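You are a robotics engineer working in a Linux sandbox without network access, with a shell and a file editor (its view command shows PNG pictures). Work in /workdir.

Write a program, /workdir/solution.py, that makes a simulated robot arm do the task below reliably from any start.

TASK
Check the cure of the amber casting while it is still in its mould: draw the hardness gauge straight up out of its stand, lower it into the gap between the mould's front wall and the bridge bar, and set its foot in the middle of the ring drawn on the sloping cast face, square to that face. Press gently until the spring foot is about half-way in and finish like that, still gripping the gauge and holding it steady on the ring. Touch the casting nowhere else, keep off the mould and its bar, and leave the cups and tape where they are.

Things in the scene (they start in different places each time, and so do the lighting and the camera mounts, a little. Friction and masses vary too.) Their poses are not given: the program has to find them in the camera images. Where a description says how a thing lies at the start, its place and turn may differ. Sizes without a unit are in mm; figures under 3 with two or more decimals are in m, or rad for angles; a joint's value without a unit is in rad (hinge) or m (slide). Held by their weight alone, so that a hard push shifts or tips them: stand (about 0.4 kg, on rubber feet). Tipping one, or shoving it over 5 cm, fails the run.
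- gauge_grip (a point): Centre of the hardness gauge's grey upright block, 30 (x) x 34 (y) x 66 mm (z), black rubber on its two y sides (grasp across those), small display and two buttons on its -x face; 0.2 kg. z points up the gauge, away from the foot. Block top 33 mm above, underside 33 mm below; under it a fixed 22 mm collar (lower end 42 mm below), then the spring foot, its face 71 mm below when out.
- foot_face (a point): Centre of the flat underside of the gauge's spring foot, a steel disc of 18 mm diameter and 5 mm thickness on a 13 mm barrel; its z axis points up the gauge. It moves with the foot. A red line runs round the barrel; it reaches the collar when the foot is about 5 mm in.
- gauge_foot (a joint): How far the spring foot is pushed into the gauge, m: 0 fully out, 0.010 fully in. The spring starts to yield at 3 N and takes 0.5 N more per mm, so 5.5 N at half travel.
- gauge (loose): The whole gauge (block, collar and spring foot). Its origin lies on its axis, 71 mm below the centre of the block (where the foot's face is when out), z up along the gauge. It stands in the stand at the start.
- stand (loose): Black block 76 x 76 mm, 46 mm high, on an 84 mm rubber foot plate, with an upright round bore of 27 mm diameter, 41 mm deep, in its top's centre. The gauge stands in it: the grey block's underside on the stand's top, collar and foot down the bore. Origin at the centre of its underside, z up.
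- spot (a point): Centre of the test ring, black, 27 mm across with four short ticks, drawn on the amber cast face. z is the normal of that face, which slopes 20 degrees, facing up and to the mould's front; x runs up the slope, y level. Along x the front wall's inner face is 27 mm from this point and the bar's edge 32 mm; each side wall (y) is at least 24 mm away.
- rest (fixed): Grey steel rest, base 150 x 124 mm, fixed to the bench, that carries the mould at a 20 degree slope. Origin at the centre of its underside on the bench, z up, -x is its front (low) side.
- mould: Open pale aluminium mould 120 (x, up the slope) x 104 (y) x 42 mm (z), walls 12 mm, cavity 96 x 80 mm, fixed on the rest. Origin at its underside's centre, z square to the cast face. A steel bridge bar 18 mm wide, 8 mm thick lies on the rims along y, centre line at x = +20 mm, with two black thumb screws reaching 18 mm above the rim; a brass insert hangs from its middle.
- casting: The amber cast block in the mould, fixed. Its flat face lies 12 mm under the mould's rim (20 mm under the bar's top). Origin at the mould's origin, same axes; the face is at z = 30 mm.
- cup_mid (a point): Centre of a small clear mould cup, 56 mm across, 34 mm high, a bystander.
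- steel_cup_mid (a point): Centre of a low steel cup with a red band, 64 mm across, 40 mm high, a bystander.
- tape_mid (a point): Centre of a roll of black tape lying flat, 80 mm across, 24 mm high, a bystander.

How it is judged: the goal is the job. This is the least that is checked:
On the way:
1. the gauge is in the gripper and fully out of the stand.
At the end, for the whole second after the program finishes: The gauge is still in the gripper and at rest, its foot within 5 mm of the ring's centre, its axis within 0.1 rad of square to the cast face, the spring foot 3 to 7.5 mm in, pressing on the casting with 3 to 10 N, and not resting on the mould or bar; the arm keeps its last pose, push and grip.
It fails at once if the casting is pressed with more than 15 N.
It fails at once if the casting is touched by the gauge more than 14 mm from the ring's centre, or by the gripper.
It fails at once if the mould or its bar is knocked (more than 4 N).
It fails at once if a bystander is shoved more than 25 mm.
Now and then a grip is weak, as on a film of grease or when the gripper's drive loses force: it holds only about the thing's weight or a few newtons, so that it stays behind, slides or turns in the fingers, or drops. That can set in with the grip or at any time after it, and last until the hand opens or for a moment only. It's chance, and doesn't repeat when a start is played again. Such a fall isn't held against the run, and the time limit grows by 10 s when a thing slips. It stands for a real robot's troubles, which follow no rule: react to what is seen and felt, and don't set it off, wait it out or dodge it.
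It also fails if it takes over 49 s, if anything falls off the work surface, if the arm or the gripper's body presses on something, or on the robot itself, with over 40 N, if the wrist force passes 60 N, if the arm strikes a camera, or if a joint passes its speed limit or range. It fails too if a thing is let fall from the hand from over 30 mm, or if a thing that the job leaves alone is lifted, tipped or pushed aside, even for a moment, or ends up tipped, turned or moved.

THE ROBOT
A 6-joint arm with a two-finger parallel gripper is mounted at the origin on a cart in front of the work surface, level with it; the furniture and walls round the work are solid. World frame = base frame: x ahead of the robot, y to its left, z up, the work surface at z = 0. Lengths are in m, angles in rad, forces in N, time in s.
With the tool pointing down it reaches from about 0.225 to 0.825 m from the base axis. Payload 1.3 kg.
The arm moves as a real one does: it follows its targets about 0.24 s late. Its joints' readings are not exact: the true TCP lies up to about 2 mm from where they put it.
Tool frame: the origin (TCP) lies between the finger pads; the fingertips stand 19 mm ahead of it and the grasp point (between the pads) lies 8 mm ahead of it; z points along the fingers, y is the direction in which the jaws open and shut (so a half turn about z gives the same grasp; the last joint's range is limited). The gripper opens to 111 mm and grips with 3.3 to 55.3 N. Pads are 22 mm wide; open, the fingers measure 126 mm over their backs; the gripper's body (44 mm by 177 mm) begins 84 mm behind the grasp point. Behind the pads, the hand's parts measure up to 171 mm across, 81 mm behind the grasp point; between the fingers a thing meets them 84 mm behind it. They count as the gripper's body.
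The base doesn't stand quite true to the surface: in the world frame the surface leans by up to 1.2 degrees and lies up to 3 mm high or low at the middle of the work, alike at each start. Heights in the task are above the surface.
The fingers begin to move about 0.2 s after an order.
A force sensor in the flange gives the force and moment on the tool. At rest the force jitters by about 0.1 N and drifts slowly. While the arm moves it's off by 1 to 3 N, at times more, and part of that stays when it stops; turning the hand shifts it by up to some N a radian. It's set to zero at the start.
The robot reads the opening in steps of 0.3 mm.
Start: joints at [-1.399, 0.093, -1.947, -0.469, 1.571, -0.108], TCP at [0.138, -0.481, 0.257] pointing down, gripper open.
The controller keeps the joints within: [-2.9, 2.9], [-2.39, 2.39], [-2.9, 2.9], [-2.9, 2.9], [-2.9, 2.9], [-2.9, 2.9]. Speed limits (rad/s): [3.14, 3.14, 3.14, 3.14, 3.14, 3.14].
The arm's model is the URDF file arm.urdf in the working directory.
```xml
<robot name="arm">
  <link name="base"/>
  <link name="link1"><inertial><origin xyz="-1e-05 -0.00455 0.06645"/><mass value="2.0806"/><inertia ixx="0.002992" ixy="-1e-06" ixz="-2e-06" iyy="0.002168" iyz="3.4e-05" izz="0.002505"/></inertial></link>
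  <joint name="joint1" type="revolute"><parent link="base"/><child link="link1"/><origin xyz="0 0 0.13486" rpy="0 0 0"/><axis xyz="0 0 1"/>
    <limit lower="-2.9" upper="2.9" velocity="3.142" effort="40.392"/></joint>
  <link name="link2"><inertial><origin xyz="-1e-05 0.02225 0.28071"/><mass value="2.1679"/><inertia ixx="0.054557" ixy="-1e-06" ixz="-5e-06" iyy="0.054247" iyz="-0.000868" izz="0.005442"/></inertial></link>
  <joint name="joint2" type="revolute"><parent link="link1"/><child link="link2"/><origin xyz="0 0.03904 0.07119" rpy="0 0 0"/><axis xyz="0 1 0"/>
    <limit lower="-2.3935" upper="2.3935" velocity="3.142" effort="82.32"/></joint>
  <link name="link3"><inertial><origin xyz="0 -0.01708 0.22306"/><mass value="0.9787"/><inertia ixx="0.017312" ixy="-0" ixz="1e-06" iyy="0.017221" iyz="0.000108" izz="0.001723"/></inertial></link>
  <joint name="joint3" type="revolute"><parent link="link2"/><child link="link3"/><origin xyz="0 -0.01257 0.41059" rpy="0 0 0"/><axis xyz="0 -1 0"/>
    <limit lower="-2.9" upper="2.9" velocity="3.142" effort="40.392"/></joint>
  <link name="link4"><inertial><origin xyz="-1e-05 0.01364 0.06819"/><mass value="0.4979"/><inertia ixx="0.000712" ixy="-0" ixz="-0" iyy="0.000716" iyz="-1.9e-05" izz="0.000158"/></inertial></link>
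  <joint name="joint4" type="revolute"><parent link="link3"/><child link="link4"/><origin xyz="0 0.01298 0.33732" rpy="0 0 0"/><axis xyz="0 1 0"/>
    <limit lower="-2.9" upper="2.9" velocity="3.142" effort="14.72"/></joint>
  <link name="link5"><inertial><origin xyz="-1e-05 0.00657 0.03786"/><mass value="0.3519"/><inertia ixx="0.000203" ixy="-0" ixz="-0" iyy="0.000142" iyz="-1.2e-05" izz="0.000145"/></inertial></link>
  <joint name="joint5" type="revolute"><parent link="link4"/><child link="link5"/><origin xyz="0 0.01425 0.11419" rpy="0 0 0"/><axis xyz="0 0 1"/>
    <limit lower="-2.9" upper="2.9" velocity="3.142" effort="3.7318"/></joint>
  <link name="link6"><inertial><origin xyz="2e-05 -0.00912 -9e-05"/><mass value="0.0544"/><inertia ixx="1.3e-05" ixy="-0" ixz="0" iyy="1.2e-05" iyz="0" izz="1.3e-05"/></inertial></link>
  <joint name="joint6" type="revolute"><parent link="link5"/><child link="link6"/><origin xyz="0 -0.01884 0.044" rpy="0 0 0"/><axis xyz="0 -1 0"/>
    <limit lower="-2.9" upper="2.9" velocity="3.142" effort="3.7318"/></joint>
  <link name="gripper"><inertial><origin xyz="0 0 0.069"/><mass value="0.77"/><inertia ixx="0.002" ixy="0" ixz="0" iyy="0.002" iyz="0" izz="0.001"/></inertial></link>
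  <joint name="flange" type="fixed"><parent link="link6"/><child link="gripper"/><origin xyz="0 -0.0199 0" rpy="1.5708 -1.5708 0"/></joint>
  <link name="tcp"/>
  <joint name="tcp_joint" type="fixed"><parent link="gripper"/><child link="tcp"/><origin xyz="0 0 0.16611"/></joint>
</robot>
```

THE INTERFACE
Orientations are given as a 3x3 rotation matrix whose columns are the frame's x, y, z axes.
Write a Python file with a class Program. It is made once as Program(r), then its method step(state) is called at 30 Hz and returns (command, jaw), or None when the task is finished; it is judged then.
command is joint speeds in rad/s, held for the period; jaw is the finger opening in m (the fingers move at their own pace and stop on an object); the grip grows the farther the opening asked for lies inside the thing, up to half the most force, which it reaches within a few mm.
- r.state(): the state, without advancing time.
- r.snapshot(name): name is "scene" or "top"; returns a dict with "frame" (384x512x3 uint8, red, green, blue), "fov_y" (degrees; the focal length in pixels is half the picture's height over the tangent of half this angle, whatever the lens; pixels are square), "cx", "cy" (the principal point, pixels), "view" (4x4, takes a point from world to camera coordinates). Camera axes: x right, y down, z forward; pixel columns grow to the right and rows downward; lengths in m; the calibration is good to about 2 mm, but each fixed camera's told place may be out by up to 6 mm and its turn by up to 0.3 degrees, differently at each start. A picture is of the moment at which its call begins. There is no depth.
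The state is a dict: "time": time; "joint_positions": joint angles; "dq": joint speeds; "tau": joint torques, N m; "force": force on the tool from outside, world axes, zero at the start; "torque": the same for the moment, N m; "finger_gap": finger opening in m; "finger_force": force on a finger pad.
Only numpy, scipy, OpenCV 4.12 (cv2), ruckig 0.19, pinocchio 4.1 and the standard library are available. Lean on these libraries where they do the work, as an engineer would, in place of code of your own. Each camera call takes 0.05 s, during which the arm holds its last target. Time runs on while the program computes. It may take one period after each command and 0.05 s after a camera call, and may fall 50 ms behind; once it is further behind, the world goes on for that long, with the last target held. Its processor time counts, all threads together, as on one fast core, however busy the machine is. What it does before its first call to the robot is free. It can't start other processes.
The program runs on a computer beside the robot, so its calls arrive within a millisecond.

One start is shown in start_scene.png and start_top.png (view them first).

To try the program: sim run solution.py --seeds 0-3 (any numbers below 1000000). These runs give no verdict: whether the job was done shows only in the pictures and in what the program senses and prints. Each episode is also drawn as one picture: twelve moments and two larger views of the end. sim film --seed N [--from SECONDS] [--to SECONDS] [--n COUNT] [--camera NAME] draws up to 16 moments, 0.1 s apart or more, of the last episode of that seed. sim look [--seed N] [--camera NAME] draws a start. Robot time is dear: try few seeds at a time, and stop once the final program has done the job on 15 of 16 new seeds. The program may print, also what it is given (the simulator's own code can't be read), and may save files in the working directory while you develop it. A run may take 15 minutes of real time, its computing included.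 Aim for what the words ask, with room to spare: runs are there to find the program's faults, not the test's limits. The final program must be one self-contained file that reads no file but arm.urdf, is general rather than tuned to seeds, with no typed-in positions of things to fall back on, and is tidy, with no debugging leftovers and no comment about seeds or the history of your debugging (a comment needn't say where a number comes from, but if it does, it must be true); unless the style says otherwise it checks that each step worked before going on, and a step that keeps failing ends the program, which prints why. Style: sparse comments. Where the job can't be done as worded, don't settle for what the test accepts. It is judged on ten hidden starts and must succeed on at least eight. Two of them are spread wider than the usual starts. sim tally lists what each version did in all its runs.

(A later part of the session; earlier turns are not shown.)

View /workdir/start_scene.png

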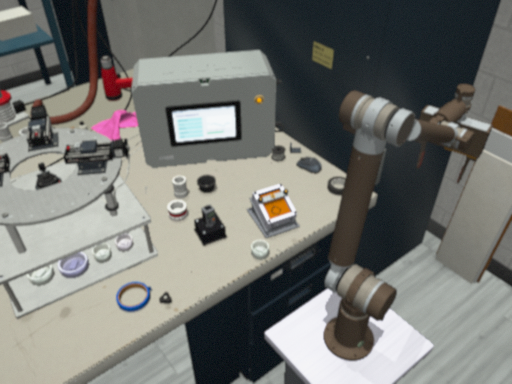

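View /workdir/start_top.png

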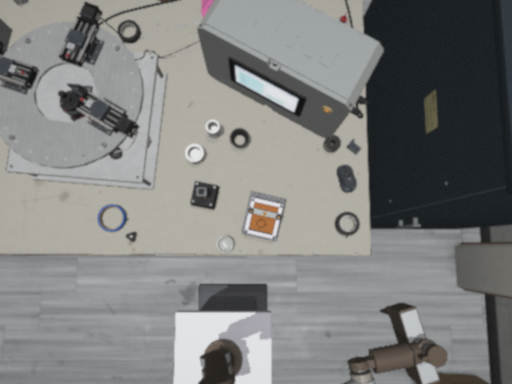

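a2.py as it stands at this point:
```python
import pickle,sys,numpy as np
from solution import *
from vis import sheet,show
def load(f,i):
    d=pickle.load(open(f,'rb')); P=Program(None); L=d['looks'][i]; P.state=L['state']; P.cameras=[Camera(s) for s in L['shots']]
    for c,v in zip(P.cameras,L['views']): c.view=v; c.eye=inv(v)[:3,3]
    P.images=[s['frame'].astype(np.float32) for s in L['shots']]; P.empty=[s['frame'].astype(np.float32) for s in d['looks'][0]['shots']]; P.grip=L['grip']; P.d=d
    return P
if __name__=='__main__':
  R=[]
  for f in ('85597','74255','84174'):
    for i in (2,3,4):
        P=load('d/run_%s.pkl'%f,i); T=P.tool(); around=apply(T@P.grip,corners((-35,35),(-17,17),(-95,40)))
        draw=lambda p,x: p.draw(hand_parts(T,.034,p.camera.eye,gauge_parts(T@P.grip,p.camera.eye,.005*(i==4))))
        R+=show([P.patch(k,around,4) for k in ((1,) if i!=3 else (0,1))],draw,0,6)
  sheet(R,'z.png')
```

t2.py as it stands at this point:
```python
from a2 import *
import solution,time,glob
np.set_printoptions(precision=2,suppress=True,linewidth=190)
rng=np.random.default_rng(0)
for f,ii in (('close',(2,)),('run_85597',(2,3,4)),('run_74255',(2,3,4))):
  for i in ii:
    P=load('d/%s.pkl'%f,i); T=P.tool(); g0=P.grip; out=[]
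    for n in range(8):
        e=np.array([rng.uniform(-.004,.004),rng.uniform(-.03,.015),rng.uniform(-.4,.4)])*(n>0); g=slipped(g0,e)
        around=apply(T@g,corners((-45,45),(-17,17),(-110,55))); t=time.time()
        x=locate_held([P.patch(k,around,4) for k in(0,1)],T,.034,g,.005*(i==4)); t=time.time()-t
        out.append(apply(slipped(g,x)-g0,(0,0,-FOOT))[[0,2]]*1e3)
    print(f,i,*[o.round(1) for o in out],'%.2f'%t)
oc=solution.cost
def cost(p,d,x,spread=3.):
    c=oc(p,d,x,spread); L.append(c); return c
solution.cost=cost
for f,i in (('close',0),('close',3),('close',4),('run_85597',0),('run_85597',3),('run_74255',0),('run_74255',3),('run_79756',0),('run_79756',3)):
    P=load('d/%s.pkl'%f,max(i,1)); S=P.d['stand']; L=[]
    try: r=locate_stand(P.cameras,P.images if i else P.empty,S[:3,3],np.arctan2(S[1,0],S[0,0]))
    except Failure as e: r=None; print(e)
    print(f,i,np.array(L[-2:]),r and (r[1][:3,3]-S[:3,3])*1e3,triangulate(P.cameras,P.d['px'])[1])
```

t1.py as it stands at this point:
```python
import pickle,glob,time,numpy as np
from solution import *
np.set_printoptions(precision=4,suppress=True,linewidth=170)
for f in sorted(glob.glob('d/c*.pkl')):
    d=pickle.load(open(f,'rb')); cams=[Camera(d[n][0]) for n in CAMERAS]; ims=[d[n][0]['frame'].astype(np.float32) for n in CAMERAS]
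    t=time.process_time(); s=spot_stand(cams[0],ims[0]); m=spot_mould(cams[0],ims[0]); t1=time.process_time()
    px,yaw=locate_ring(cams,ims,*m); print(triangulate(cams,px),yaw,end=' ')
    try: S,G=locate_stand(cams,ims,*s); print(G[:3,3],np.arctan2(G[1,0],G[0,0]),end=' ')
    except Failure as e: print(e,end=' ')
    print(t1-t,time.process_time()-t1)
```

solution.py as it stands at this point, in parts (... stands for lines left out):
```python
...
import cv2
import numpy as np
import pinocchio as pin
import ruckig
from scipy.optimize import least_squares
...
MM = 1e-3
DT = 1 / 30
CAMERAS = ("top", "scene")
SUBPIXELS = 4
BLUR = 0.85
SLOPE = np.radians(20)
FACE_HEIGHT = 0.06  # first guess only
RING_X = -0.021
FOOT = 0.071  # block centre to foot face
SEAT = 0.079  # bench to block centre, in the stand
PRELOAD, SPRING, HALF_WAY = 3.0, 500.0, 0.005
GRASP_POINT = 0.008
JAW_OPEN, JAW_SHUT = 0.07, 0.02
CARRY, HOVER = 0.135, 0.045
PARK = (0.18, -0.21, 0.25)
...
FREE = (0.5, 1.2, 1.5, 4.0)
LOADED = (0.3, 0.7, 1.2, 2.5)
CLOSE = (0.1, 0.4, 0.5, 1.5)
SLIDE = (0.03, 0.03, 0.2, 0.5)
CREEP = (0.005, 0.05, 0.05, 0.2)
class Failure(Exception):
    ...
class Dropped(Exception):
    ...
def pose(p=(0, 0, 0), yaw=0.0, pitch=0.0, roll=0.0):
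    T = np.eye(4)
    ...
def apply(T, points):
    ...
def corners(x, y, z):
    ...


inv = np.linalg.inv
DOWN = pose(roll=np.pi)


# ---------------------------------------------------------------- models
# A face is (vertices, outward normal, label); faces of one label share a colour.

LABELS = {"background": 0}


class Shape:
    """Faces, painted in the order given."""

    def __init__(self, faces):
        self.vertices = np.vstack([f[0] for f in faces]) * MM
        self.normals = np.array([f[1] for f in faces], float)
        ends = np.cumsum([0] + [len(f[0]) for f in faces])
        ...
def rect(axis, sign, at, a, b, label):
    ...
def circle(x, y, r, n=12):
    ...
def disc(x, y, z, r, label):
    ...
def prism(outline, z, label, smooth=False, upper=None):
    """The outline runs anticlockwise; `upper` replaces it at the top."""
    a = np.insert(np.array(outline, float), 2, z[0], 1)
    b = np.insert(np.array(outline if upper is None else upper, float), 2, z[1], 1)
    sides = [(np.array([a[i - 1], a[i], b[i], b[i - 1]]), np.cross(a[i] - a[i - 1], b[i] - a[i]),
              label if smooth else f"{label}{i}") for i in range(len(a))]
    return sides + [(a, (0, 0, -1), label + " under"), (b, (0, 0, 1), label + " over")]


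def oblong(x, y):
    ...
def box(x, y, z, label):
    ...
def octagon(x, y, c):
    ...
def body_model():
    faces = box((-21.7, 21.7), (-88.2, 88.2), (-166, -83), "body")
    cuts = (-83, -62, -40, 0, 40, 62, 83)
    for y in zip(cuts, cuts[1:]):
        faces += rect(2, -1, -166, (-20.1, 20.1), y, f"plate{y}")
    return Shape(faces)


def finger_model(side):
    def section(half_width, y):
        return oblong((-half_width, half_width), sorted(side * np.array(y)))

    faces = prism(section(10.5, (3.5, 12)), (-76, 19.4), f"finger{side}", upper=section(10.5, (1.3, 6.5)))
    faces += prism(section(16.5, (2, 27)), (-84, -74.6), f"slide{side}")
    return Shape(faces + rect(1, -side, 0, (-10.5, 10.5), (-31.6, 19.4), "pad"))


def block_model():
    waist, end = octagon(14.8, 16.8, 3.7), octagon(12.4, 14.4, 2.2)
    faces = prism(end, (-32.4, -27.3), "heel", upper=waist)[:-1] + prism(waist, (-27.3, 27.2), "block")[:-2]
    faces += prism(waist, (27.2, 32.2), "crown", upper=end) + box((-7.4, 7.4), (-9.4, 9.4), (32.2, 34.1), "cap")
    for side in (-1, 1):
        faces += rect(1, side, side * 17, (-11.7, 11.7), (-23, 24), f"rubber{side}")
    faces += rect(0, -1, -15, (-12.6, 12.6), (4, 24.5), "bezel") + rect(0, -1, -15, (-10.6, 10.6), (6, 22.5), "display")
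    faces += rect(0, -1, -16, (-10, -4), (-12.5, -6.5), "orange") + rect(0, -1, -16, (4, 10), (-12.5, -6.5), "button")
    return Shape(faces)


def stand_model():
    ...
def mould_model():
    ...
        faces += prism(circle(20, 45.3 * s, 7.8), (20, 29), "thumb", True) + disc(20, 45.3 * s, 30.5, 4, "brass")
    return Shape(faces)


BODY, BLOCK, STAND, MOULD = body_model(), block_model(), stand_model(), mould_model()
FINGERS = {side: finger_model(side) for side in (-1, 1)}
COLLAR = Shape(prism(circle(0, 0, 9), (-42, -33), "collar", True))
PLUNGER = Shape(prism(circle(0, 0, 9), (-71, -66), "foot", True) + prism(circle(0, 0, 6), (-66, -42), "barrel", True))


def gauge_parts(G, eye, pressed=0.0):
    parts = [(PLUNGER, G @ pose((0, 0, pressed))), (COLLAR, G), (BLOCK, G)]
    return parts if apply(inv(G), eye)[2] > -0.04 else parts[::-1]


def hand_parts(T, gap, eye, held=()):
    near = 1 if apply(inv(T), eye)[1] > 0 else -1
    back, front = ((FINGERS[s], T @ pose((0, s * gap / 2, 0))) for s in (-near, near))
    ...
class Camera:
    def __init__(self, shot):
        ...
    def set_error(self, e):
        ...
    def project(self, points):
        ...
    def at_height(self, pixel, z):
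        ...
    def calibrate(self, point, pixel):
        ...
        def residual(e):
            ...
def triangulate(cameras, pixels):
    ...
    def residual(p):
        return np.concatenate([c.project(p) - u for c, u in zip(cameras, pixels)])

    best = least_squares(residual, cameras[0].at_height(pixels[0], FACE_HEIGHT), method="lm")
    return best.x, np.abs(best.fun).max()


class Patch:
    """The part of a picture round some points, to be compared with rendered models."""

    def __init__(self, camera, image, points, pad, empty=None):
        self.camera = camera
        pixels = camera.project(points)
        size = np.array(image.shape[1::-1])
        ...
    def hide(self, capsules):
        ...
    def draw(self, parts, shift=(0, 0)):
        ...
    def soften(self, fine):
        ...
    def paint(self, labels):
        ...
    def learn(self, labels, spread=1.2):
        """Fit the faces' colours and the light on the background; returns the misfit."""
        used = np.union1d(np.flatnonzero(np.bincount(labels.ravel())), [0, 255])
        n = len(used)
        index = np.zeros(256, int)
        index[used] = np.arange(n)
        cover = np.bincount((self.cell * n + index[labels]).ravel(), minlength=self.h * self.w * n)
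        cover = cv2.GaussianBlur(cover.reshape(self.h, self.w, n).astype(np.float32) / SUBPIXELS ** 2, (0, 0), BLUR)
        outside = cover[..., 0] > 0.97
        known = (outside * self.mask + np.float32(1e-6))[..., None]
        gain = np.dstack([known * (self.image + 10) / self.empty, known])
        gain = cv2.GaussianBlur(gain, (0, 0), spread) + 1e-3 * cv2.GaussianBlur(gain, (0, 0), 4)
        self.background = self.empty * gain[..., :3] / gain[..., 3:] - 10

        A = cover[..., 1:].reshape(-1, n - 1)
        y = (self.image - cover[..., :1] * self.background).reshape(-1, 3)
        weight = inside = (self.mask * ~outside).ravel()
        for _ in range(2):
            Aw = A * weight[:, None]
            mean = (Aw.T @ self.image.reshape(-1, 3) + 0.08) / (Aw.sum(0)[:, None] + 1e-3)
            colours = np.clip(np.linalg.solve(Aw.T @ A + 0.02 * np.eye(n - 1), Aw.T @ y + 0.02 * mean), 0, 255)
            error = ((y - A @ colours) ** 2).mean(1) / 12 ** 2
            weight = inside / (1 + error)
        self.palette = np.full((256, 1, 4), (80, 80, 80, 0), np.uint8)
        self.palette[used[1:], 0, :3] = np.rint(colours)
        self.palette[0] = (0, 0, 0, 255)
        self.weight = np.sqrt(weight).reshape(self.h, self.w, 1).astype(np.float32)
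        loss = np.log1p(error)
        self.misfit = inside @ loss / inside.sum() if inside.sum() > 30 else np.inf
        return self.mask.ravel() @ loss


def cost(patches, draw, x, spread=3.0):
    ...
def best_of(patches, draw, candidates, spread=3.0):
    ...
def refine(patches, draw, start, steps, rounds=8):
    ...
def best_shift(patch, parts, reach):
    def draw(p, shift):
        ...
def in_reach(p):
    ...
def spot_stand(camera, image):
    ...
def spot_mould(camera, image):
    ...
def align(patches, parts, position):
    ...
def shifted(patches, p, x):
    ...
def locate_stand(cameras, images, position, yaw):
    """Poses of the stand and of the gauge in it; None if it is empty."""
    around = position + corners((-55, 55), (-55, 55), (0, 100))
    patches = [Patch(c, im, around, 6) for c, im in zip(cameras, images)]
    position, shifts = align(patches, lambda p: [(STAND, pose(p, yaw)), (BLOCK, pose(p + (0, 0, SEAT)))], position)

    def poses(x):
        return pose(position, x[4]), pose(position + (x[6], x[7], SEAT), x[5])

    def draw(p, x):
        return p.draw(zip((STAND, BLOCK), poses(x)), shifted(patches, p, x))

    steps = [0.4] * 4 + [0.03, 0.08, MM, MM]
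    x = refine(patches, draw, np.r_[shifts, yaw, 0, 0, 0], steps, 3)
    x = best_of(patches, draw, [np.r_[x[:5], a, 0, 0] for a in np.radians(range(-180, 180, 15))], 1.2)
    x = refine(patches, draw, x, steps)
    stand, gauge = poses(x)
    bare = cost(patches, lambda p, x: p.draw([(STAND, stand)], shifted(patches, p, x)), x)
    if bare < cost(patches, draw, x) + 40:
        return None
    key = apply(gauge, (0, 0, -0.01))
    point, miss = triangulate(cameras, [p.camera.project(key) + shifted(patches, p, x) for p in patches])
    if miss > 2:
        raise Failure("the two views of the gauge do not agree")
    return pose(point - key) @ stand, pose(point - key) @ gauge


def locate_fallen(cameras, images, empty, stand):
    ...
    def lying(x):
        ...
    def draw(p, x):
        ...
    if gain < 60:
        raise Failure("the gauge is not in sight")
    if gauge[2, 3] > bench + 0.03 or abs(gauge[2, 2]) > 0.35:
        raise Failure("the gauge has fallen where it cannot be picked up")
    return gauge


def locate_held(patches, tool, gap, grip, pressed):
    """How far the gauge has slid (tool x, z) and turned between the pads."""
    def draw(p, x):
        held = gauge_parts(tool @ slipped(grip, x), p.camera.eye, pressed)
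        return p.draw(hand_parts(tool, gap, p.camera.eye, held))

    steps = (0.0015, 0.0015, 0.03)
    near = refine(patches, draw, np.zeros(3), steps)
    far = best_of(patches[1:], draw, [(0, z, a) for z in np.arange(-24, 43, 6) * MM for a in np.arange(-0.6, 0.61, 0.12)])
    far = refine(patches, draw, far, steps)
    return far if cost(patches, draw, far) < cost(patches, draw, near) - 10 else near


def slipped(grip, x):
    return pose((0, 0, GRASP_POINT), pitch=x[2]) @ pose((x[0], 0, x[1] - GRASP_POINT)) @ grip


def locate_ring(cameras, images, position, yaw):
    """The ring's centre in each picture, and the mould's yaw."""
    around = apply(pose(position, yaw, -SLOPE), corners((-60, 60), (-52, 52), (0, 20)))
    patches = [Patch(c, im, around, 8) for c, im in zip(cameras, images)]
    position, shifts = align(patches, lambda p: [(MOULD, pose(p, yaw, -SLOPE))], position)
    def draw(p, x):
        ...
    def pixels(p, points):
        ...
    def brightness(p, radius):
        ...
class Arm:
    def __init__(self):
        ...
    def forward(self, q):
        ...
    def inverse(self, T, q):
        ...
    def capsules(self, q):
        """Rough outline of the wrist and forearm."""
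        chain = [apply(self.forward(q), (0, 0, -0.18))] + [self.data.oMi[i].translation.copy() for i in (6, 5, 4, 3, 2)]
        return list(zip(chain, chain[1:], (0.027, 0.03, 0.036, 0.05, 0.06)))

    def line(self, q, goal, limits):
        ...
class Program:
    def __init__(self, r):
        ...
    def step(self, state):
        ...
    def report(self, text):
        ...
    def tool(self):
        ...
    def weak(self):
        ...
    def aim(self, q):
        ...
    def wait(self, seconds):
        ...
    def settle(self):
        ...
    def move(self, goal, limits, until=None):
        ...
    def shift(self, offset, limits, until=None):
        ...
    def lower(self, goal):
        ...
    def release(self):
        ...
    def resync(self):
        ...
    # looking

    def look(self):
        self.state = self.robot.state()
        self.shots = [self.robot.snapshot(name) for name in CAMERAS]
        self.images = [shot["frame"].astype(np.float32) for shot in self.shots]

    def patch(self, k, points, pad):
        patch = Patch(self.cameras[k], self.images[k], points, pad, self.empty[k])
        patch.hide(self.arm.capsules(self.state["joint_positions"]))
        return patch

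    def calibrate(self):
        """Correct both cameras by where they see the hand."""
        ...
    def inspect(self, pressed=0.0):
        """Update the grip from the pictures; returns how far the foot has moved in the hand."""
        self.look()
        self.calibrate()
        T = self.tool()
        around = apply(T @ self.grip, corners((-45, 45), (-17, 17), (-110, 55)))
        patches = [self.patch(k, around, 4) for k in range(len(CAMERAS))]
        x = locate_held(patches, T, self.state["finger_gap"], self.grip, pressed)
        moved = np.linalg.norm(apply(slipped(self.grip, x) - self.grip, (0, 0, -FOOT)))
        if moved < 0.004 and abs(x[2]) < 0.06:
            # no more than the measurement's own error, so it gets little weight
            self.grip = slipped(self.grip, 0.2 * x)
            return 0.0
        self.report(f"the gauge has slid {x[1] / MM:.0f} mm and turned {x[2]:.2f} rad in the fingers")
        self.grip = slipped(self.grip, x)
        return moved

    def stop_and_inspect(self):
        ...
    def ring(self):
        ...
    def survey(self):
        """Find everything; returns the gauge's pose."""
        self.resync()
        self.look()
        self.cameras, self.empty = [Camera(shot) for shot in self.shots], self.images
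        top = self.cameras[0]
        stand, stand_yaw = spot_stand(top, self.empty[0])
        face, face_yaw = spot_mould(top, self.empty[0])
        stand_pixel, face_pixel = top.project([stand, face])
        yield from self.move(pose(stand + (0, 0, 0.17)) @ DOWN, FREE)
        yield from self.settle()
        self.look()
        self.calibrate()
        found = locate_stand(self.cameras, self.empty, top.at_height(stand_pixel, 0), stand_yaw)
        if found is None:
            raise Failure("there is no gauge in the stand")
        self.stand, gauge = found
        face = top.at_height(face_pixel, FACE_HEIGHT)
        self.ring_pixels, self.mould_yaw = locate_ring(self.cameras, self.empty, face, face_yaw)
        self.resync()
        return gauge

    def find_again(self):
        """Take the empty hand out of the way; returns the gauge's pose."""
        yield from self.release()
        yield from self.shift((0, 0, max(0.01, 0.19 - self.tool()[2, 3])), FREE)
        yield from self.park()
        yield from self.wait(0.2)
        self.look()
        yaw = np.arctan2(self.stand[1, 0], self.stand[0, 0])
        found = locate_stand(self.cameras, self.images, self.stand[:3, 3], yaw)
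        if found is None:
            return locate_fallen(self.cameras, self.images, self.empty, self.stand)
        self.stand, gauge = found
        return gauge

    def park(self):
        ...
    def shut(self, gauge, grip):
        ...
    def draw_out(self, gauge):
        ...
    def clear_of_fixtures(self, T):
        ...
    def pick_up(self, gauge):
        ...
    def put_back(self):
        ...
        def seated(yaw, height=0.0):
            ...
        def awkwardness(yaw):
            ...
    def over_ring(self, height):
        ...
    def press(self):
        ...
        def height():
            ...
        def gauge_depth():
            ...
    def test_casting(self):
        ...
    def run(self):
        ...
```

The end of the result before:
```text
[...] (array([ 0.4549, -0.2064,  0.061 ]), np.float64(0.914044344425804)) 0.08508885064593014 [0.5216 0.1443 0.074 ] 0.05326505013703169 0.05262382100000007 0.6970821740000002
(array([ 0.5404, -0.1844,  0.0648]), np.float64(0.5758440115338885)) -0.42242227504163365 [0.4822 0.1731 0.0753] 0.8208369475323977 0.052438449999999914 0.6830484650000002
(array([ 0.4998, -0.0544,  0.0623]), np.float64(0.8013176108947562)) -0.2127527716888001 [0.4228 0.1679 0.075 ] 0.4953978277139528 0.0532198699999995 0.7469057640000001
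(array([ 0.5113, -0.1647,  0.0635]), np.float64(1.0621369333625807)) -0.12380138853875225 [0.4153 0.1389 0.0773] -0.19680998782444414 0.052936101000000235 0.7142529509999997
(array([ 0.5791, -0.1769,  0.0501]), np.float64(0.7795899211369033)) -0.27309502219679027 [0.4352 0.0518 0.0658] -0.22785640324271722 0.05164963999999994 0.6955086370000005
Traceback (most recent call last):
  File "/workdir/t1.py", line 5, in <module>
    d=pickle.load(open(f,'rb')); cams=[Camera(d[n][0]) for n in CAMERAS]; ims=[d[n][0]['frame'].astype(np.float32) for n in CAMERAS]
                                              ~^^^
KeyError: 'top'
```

```bash
cd /workdir; sed -i "s#'d/c\*.pkl'#'d/c?_*.pkl'#" t1.py; cat > a5.py <<'E'
from a2 import *
np.set_printoptions(precision=3,suppress=True,linewidth=190)
R=[]
for f,i in (('run_85597',2),('run_74255',2),('run_74255',4),('run_85597',3)):
    P=load('d/%s.pkl'%f,i); T=P.tool(); around=apply(T@P.grip,corners((-45,45),(-17,17),(-110,55))); ps=[P.patch(k,around,4) for k in(0,1)]; pr=.005*(i==4)
    draw=lambda p,x: p.draw(hand_parts(T,.034,p.camera.eye,gauge_parts(T@slipped(P.grip,x),p.camera.eye,pr)))
    x=locate_held(ps,T,.034,P.grip,pr); print(x,[(cost([p],draw,x),cost([p],draw,np.zeros(3))) for p in ps])
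    a,b=[show(ps[1:],draw,y,6)[0] for y in (np.zeros(3),x)]; h=a.shape[0]//3
    R.append(np.hstack([a[:h],a[h:2*h],a[2*h:],b[h:2*h],b[2*h:]]))
    inv_={v:k for k,v in LABELS.items()}
    if i<4: print({inv_[l]:tuple(ps[1].palette[l,0,:3].tolist()) for l in np.unique(draw(ps[1],x))})
sheet(R,'z.png',1700)
E
python3 a5.py
```

View /workdir/z.png

```text
[0.002 0.001 0.026] [(np.float64(49.7663828818757), np.float64(50.020558529145084)), (np.float64(1095.2365588745063), np.float64(1150.8272675993678))]
{'background': (0, 0, 0), 'body0': (67, 55, 43), 'heel3': (116, 112, 97), 'heel4': (107, 82, 76), 'heel5': (151, 164, 136), 'block3': (113, 116, 104), 'block4': (85, 89, 86), 'block5': (84, 80, 74), 'block6': (140, 144, 125), 'crown3': (90, 69, 69), 'crown4': (84, 88, 85), 'crown5': (72, 74, 69), 'crown6': (15, 1, 4), 'crown over': (94, 94, 86), 'cap0': (90, 92, 99), 'cap3': (59, 68, 67), 'cap over': (24, 24, 22), 'rubber1': (29, 26, 31), 'bezel': (13, 7, 6), 'display': (71, 78, 62), 'orange': (182, 86, 35), 'button': (34, 44, 43), 'finger-10': (75, 62, 51), 'finger-11': (58, 48, 37), 'slide-10': (118, 84, 27), 'slide-11': (51, 38, 29), 'pad': (77, 39, 33), 'finger10': (150, 141, 117), 'finger11': (56, 42, 30), 'slide10': (40, 1, 0), 'slide11': (51, 15, 0), 'collar': (119, 100, 89), 'foot': (132, 126, 113), 'foot over': (134, 136, 118), 'barrel': (112, 106, 98)}
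[0.002 0.002 0.012] [(np.float64(326.4458913530351), np.float64(326.3453619529021)), (np.float64(1173.5377110087868), np.float64(1208.5844740732648))]
{'background': (0, 0, 0), 'body0': (61, 52, 41), 'heel4': (216, 192, 178), 'heel5': (176, 184, 172), 'block3': (255, 255, 255), 'block4': (79, 83, 81), 'block5': (75, 73, 72), 'block6': (86, 86, 81), 'crown3': (57, 16, 13), 'crown4': (86, 91, 91), 'crown5': (70, 70, 66), 'crown6': (47, 48, 49), 'crown over': (92, 96, 93), 'cap0': (50, 49, 50), 'cap3': (37, 36, 41), 'cap over': (24, 23, 22), 'rubber1': (19, 5, 12), 'bezel': (15, 15, 15), 'display': (69, 77, 63), 'orange': (174, 75, 23), 'button': (33, 35, 35), 'finger-10': (69, 58, 50), 'finger-11': (48, 40, 33), 'slide-10': (98, 68, 26), 'slide-11': (0, 0, 0), 'pad': (71, 33, 32), 'finger10': (94, 88, 77), 'finger11': (49, 37, 28), 'slide10': (48, 20, 0), 'slide11': (185, 120, 23), 'collar': (90, 71, 68), 'foot': (98, 95, 94), 'foot over': (216, 228, 220), 'barrel': (113, 106, 102)}
[ 0.     0.018 -0.364] [(np.float64(196.9977588237369), np.float64(189.4514369956535)), (np.float64(355.9817846409943), np.float64(377.64083711182917))]
[0.001 0.002 0.03 ] [(np.float64(92.79416775216481), np.float64(88.84510701066947)), (np.float64(359.84727359810756), np.float64(389.96594424096))]
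{'background': (0, 0, 0), 'body0': (63, 52, 40), 'body1': (64, 54, 40), 'heel3': (119, 116, 100), 'heel4': (120, 42, 33), 'heel5': (191, 198, 165), 'block2': (122, 112, 95), 'block3': (89, 92, 87), 'block4': (66, 73, 72), 'block5': (84, 80, 73), 'crown3': (91, 83, 83), 'crown4': (71, 70, 62), 'crown5': (57, 62, 56), 'crown6': (10, 10, 5), 'crown over': (104, 106, 101), 'cap0': (42, 33, 36), 'cap3': (28, 42, 36), 'cap over': (40, 40, 38), 'rubber1': (59, 54, 49), 'bezel': (56, 43, 36), 'display': (59, 66, 52), 'orange': (176, 109, 65), 'button': (18, 30, 36), 'finger-10': (69, 59, 50), 'finger-11': (57, 47, 35), 'slide-10': (107, 79, 34), 'slide-11': (93, 76, 65), 'pad': (84, 36, 29), 'finger10': (160, 151, 127), 'finger11': (58, 46, 31), 'slide10': (70, 59, 43), 'slide11': (72, 61, 47), 'collar': (126, 111, 99), 'foot': (143, 96, 119), 'foot over': (136, 161, 133), 'barrel': (113, 106, 97)}
```

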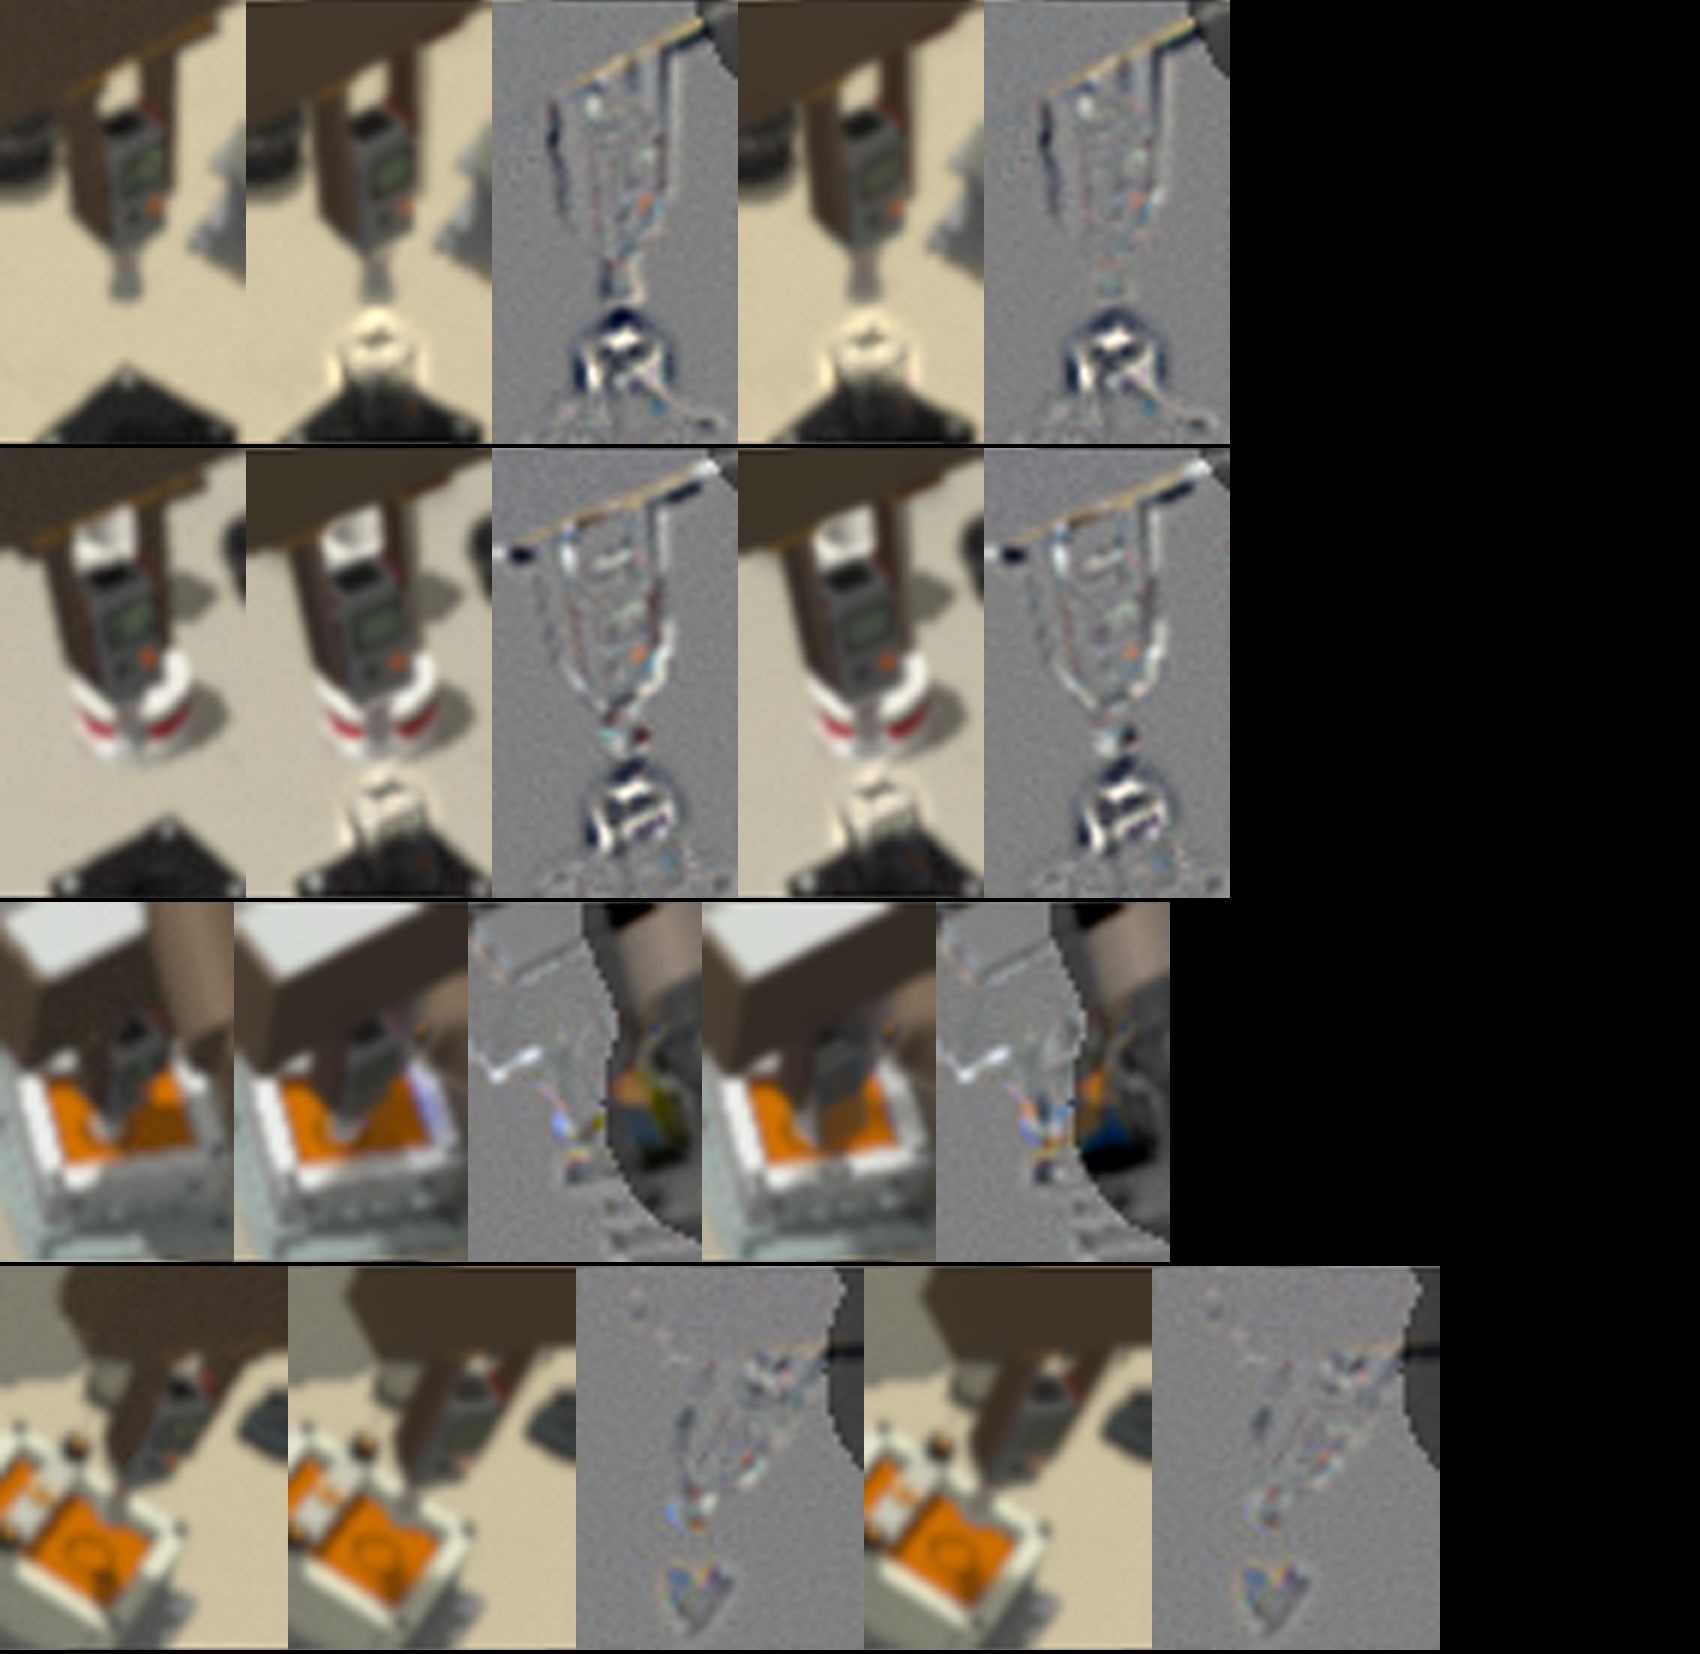

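```bash
cd /workdir; python3 - <<'E'
s=open('solution.py').read()
def rep(a,b,new):
    global s
    i=s.index(a); j=s.index(b,i) if b else len(s); s=s[:i]+new+s[j:]
def sub(a,b):
    global s
    assert a in s,a
    s=s.replace(a,b)
rep("# A face is","class Shape",'''# A face is (vertices, outward normal, label). Faces with one label share a colour;
# those whose labels begin with the same word are of one material and have similar colours.

LABELS = {"background": 0}
COLOURLESS = ("case", "steel")


''')
for a,b in (('"body")','"hand body")'),('f"plate{y}"','f"plate {y}"'),('f"finger{side}"','f"hand finger{side}"'),('f"slide{side}"','f"hand slide{side}"'),
  ('"heel"','"case heel"'),('27.2), "block"','27.2), "case side"'),('"crown"','"case crown"'),('f"rubber{side}"','f"rubber {side}"'),('"collar"','"steel collar"'),('"foot", True','"steel foot", True'),('"barrel"','"steel barrel"'),
  ('f"{label}{i}"','f"{label} {i}"'),("(0.027, 0.03, 0.036, 0.05, 0.06)","(0.026, 0.028, 0.031, 0.032, 0.055)"),("cost(patches, draw, x) + 40","cost(patches, draw, x) + 200")): sub(a,b)
sub('''

def gauge_parts''','''MATERIALS = np.array([label.split()[0] for label in LABELS] + ["spare"])


def gauge_parts''')
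sub("[0, 255])","[0, len(LABELS)])")
rep("        weight = inside = ","            error = (",'''        material = MATERIALS[used[1:]]
        member = (material[:, None] == np.unique(material)).astype(np.float32)
        colourless = np.isin(material, COLOURLESS)
        weight = inside = (self.mask * ~outside).ravel()
        for _ in range(2):
            Aw = A * weight[:, None]
            AA, Ay = Aw.T @ A, Aw.T @ y
            mean = (member.T @ Aw.T @ self.image.reshape(-1, 3) + 0.08) / ((Aw.sum(0) @ member)[:, None] + 1e-3)
            mean = member @ ridge(member.T @ AA @ member, member.T @ Ay, mean, 0.02)
            colours = np.clip(ridge(AA, Ay, mean, 0.5), 0, 255)
            grey = colours[colourless].mean(1, keepdims=True)
            colours[colourless] = np.clip(colours[colourless], 0.88 * grey, 1.1 * grey).clip(0, 255)
''')
sub("class Patch:",'''def ridge(AA, Ay, guess, pull):
    return np.linalg.solve(AA + pull * np.eye(len(AA)), Ay + pull * guess)


class Patch:''')
rep("def locate_held","def slipped",'''def locate_held(patches, tool, gap, grip, pressed):
    """How far the gauge has slid (tool x, z) and turned between the pads, and the fingers' shift in the scene view."""
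    def draw(p, x):
        held = gauge_parts(tool @ slipped(grip, x), p.camera.eye, pressed)
        return p.draw(hand_parts(tool, gap, p.camera.eye, held), x[3:] if p is patches[1] else (0, 0))

    steps = (0.0015, 0.0015, 0.03, 0.4, 0.4)
    x = refine(patches, draw, np.zeros(5), steps)
    if not pressed:
        slips = [(0, z, a, 0, 0) for z in np.arange(-20, 41, 5) * MM for a in np.arange(-0.6, 0.61, 0.12)]
        far = refine(patches, draw, best_of(patches[1:], draw, slips), steps)
        if cost(patches, draw, far) < cost(patches, draw, x) - 25:
            x = far
    return x[:3], x[3:]


''')
sub("self.arm.capsules(self.state[\"joint_positions\"]))","self.arm.capsules(self.state[\"joint_positions\"]) + ghosts)")
sub("def patch(self, k, points, pad):\n","def patch(self, k, points, pad, ghosts=()):\n")
sub("+ ghosts)","+ list(ghosts))")
sub('''        patches = [self.patch(k, around, 4) for k in range(len(CAMERAS))]
        x = locate_held(''','''        patches = [self.patch(k, around, 4, [self.ghost]) for k in range(len(CAMERAS))]
        x, shift = locate_held(''')
sub('''        self.stand, gauge = found
        face =''','''        self.stand, gauge = found
        self.ghost = (*apply(gauge, [(0, 0, -0.025), (0, 0, 0.022)]), 0.023)  # where the first pictures show the gauge
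        face =''')
open('solution.py','w').write(s)
E
cat > t2.py <<'E'
from a2 import *
import solution,time,glob
np.set_printoptions(precision=2,suppress=True,linewidth=190)
rng=np.random.default_rng(0)
for f,ii in (('close',(1,2,)),('run_85597',(1,2,3,4)),('run_74255',(1,2,3,4)),('run_79756',(1,2,3,4))):
  for i in ii:
    P=load('d/%s.pkl'%f,i); T=P.tool(); g0=P.grip; out=[]; gap=P.state['finger_gap']
    b=[best_shift(P.patch(k,apply(T,corners((-22,22),(-88,88),(-166,-125))),6),[(BODY,T)],1.5) for k in(0,1)]
    if i==1 or f=='run_79756':
        p=P.patch(1,apply(T,corners((-11,11),(-gap*500-8,gap*500+8),(-40,19))),4); print(f,i,'body',*b,'fingers',best_shift(p,hand_parts(T,gap,p.camera.eye),1.5)); continue
    gh=(*apply(P.d['stand'],[(0,0,SEAT-.025),(0,0,SEAT+.022)]),.023)
    for n in range(7):
        e=np.array([rng.uniform(-.004,.004),rng.uniform(-.03,.015),rng.uniform(-.4,.4)])*(n>0)*(.2 if i==4 else 1); g=slipped(g0,e)
        around=apply(T@g,corners((-45,45),(-17,17),(-110,55))); t=time.time()
        x,sh=locate_held([P.patch(k,around,4,[gh]) for k in(0,1)],T,.034,g,.005*(i==4)); t=time.time()-t
        if n==0: s0=sh
        out.append(apply(slipped(g,x)-g0,(0,0,-FOOT))[[0,2]]*1e3)
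    print(f,i,'body',*b,s0,'|',*[o.round(1) for o in out],'%.2f'%t)
E
OMP_NUM_THREADS=1 python3 t2.py;  OMP_NUM_THREADS=1 python3 t1.py
```

```text
close 1 body [0.08 0.05] [-0.11 -0.03] fingers [-0.05 -0.35]
close 2 body [0.03 0.01] [-0.13  0.02] [-0.24 -0.35] | [1.4 0.5] [ 1.6 -0.3] [1.6 0.4] [1.3 0.9] [1.4 0.3] [1.5 0.1] [1.1 1. ] 0.68
run_85597 1 body [-0.01  0.06] [-0.12  0.  ] fingers [-0.18 -0.33]
run_85597 2 body [0.   0.04] [-0.15  0.02] [-0.58 -0.24] | [ 1.1 -0.2] [1.  0.1] [1.2 0.1] [1.  0.5] [1.  0.2] [ 1.4 -0.9] [ 1.1 -0.7] 0.51
run_85597 3 body [-0.09 -0.  ] [-0.37  0.14] [-0.36 -0.36] | [0.8 0.7] [ 2.  -0.4] [0.6 0.9] [0.5 1.2] [ 2.2 -1.3] [ 1.  -2.4] [ 2.1 -1.9] 0.48
run_85597 4 body [-0.07 -0.  ] [-0.21  0.08] [-0.23 -0.54] | [1.2 1.6] [1.1 1.7] [1.2 1.6] [1.1 1.7] [1.1 1.7] [1.2 1.6] [1.2 1.6] 0.09
run_74255 1 body [ 0.01 -0.01] [-0.16  0.03] fingers [-0.15 -0.28]
run_74255 2 body [0.04 0.03] [-0.13  0.04] [-0.15 -0.17] | [2.7 0.8] [ 2.8 -0.4] [ 2.9 -1.4] [2.9 0.5] [ 3.8 -1. ] [2.2 0.8] [ 3.8 -1.9] 0.48
run_74255 3 body [ 0.03 -0.02] [-0.21  0.24] [-0.13  0.11] | [ 0.9 -1.1] [ 1.  -0.9] [ 1. -1.] [ 1.  -1.3] [ 0.9 -1.6] [ 1.2 -1.2] [1.1 0. ] 0.38
run_74255 4 body [ 0. -0.] [-0.19  0.14] [-0.12  0.03] | [ 0.7 -0.4] [ 0.4 -1.1] [ 0.5 -0.4] [ 0.6 -0.5] [ 0.8 -0.5] [ 0.5 -0.1] [0.4 0.1] 0.05
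run_79756 1 body [0.04 0.  ] [-0.14  0.02] fingers [-0.19 -0.11]
run_79756 2 body [ 0.04 -0.02] [-0.09  0.06] fingers [-0.5  -0.25]
run_79756 3 body [-0.02  0.02] [-0.12  0.27] fingers [ 0.17 -0.05]
run_79756 4 body [0.01 0.03] [-0.1   0.22] fingers [0.15 0.01]
(array([ 0.5448, -0.2152,  0.0499]), np.float64(1.4348568446300192)) -0.4929017995438702 [0.4634 0.0546 0.0658] -2.633223613731573 0.04994591799999998 0.645873167
(array([ 0.5378, -0.1796,  0.0647]), np.float64(0.1657894032475724)) 0.4450845904708588 [0.4625 0.0595 0.0791] 0.10544901720288996 0.04473424399999992 0.6314383860000001
(array([ 0.5407, -0.1912,  0.0449]), np.float64(0.01164590144480826)) -0.41213236305832257 [0.5331 0.1645 0.0616] 3.110896643824318 0.04257564299999994 0.57172406
(array([ 0.4548, -0.2063,  0.0611]), np.float64(0.9352937074194756)) 0.08351146330888673 [0.5215 0.1443 0.0742] 0.051988872241755024 0.043225083999999914 0.6199185859999998
(array([ 0.5402, -0.1845,  0.0649]), np.float64(0.5814160860057882)) -0.422815413514001 [0.4822 0.173  0.0756] -2.334317460267879 0.043126033000000064 0.6193942670000001
(array([ 0.4998, -0.0542,  0.0625]), np.float64(0.8373819183811406)) -0.21156491843307704 [0.4227 0.1678 0.0752] -2.6395588853690795 0.04360987399999994 0.6555755240000005
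(array([ 0.5112, -0.1647,  0.0635]), np.float64(1.089746789809226)) -0.12461834247553764 [0.4153 0.1391 0.0776] -0.19533608399535463 0.04371267400000001 0.6199278869999993
(array([ 0.5792, -0.1766,  0.0502]), np.float64(0.7616253957573349)) -0.2748008760406791 [0.4349 0.052  0.066 ] -0.2452554510341885 0.04444696400000048 0.6448877659999992
```

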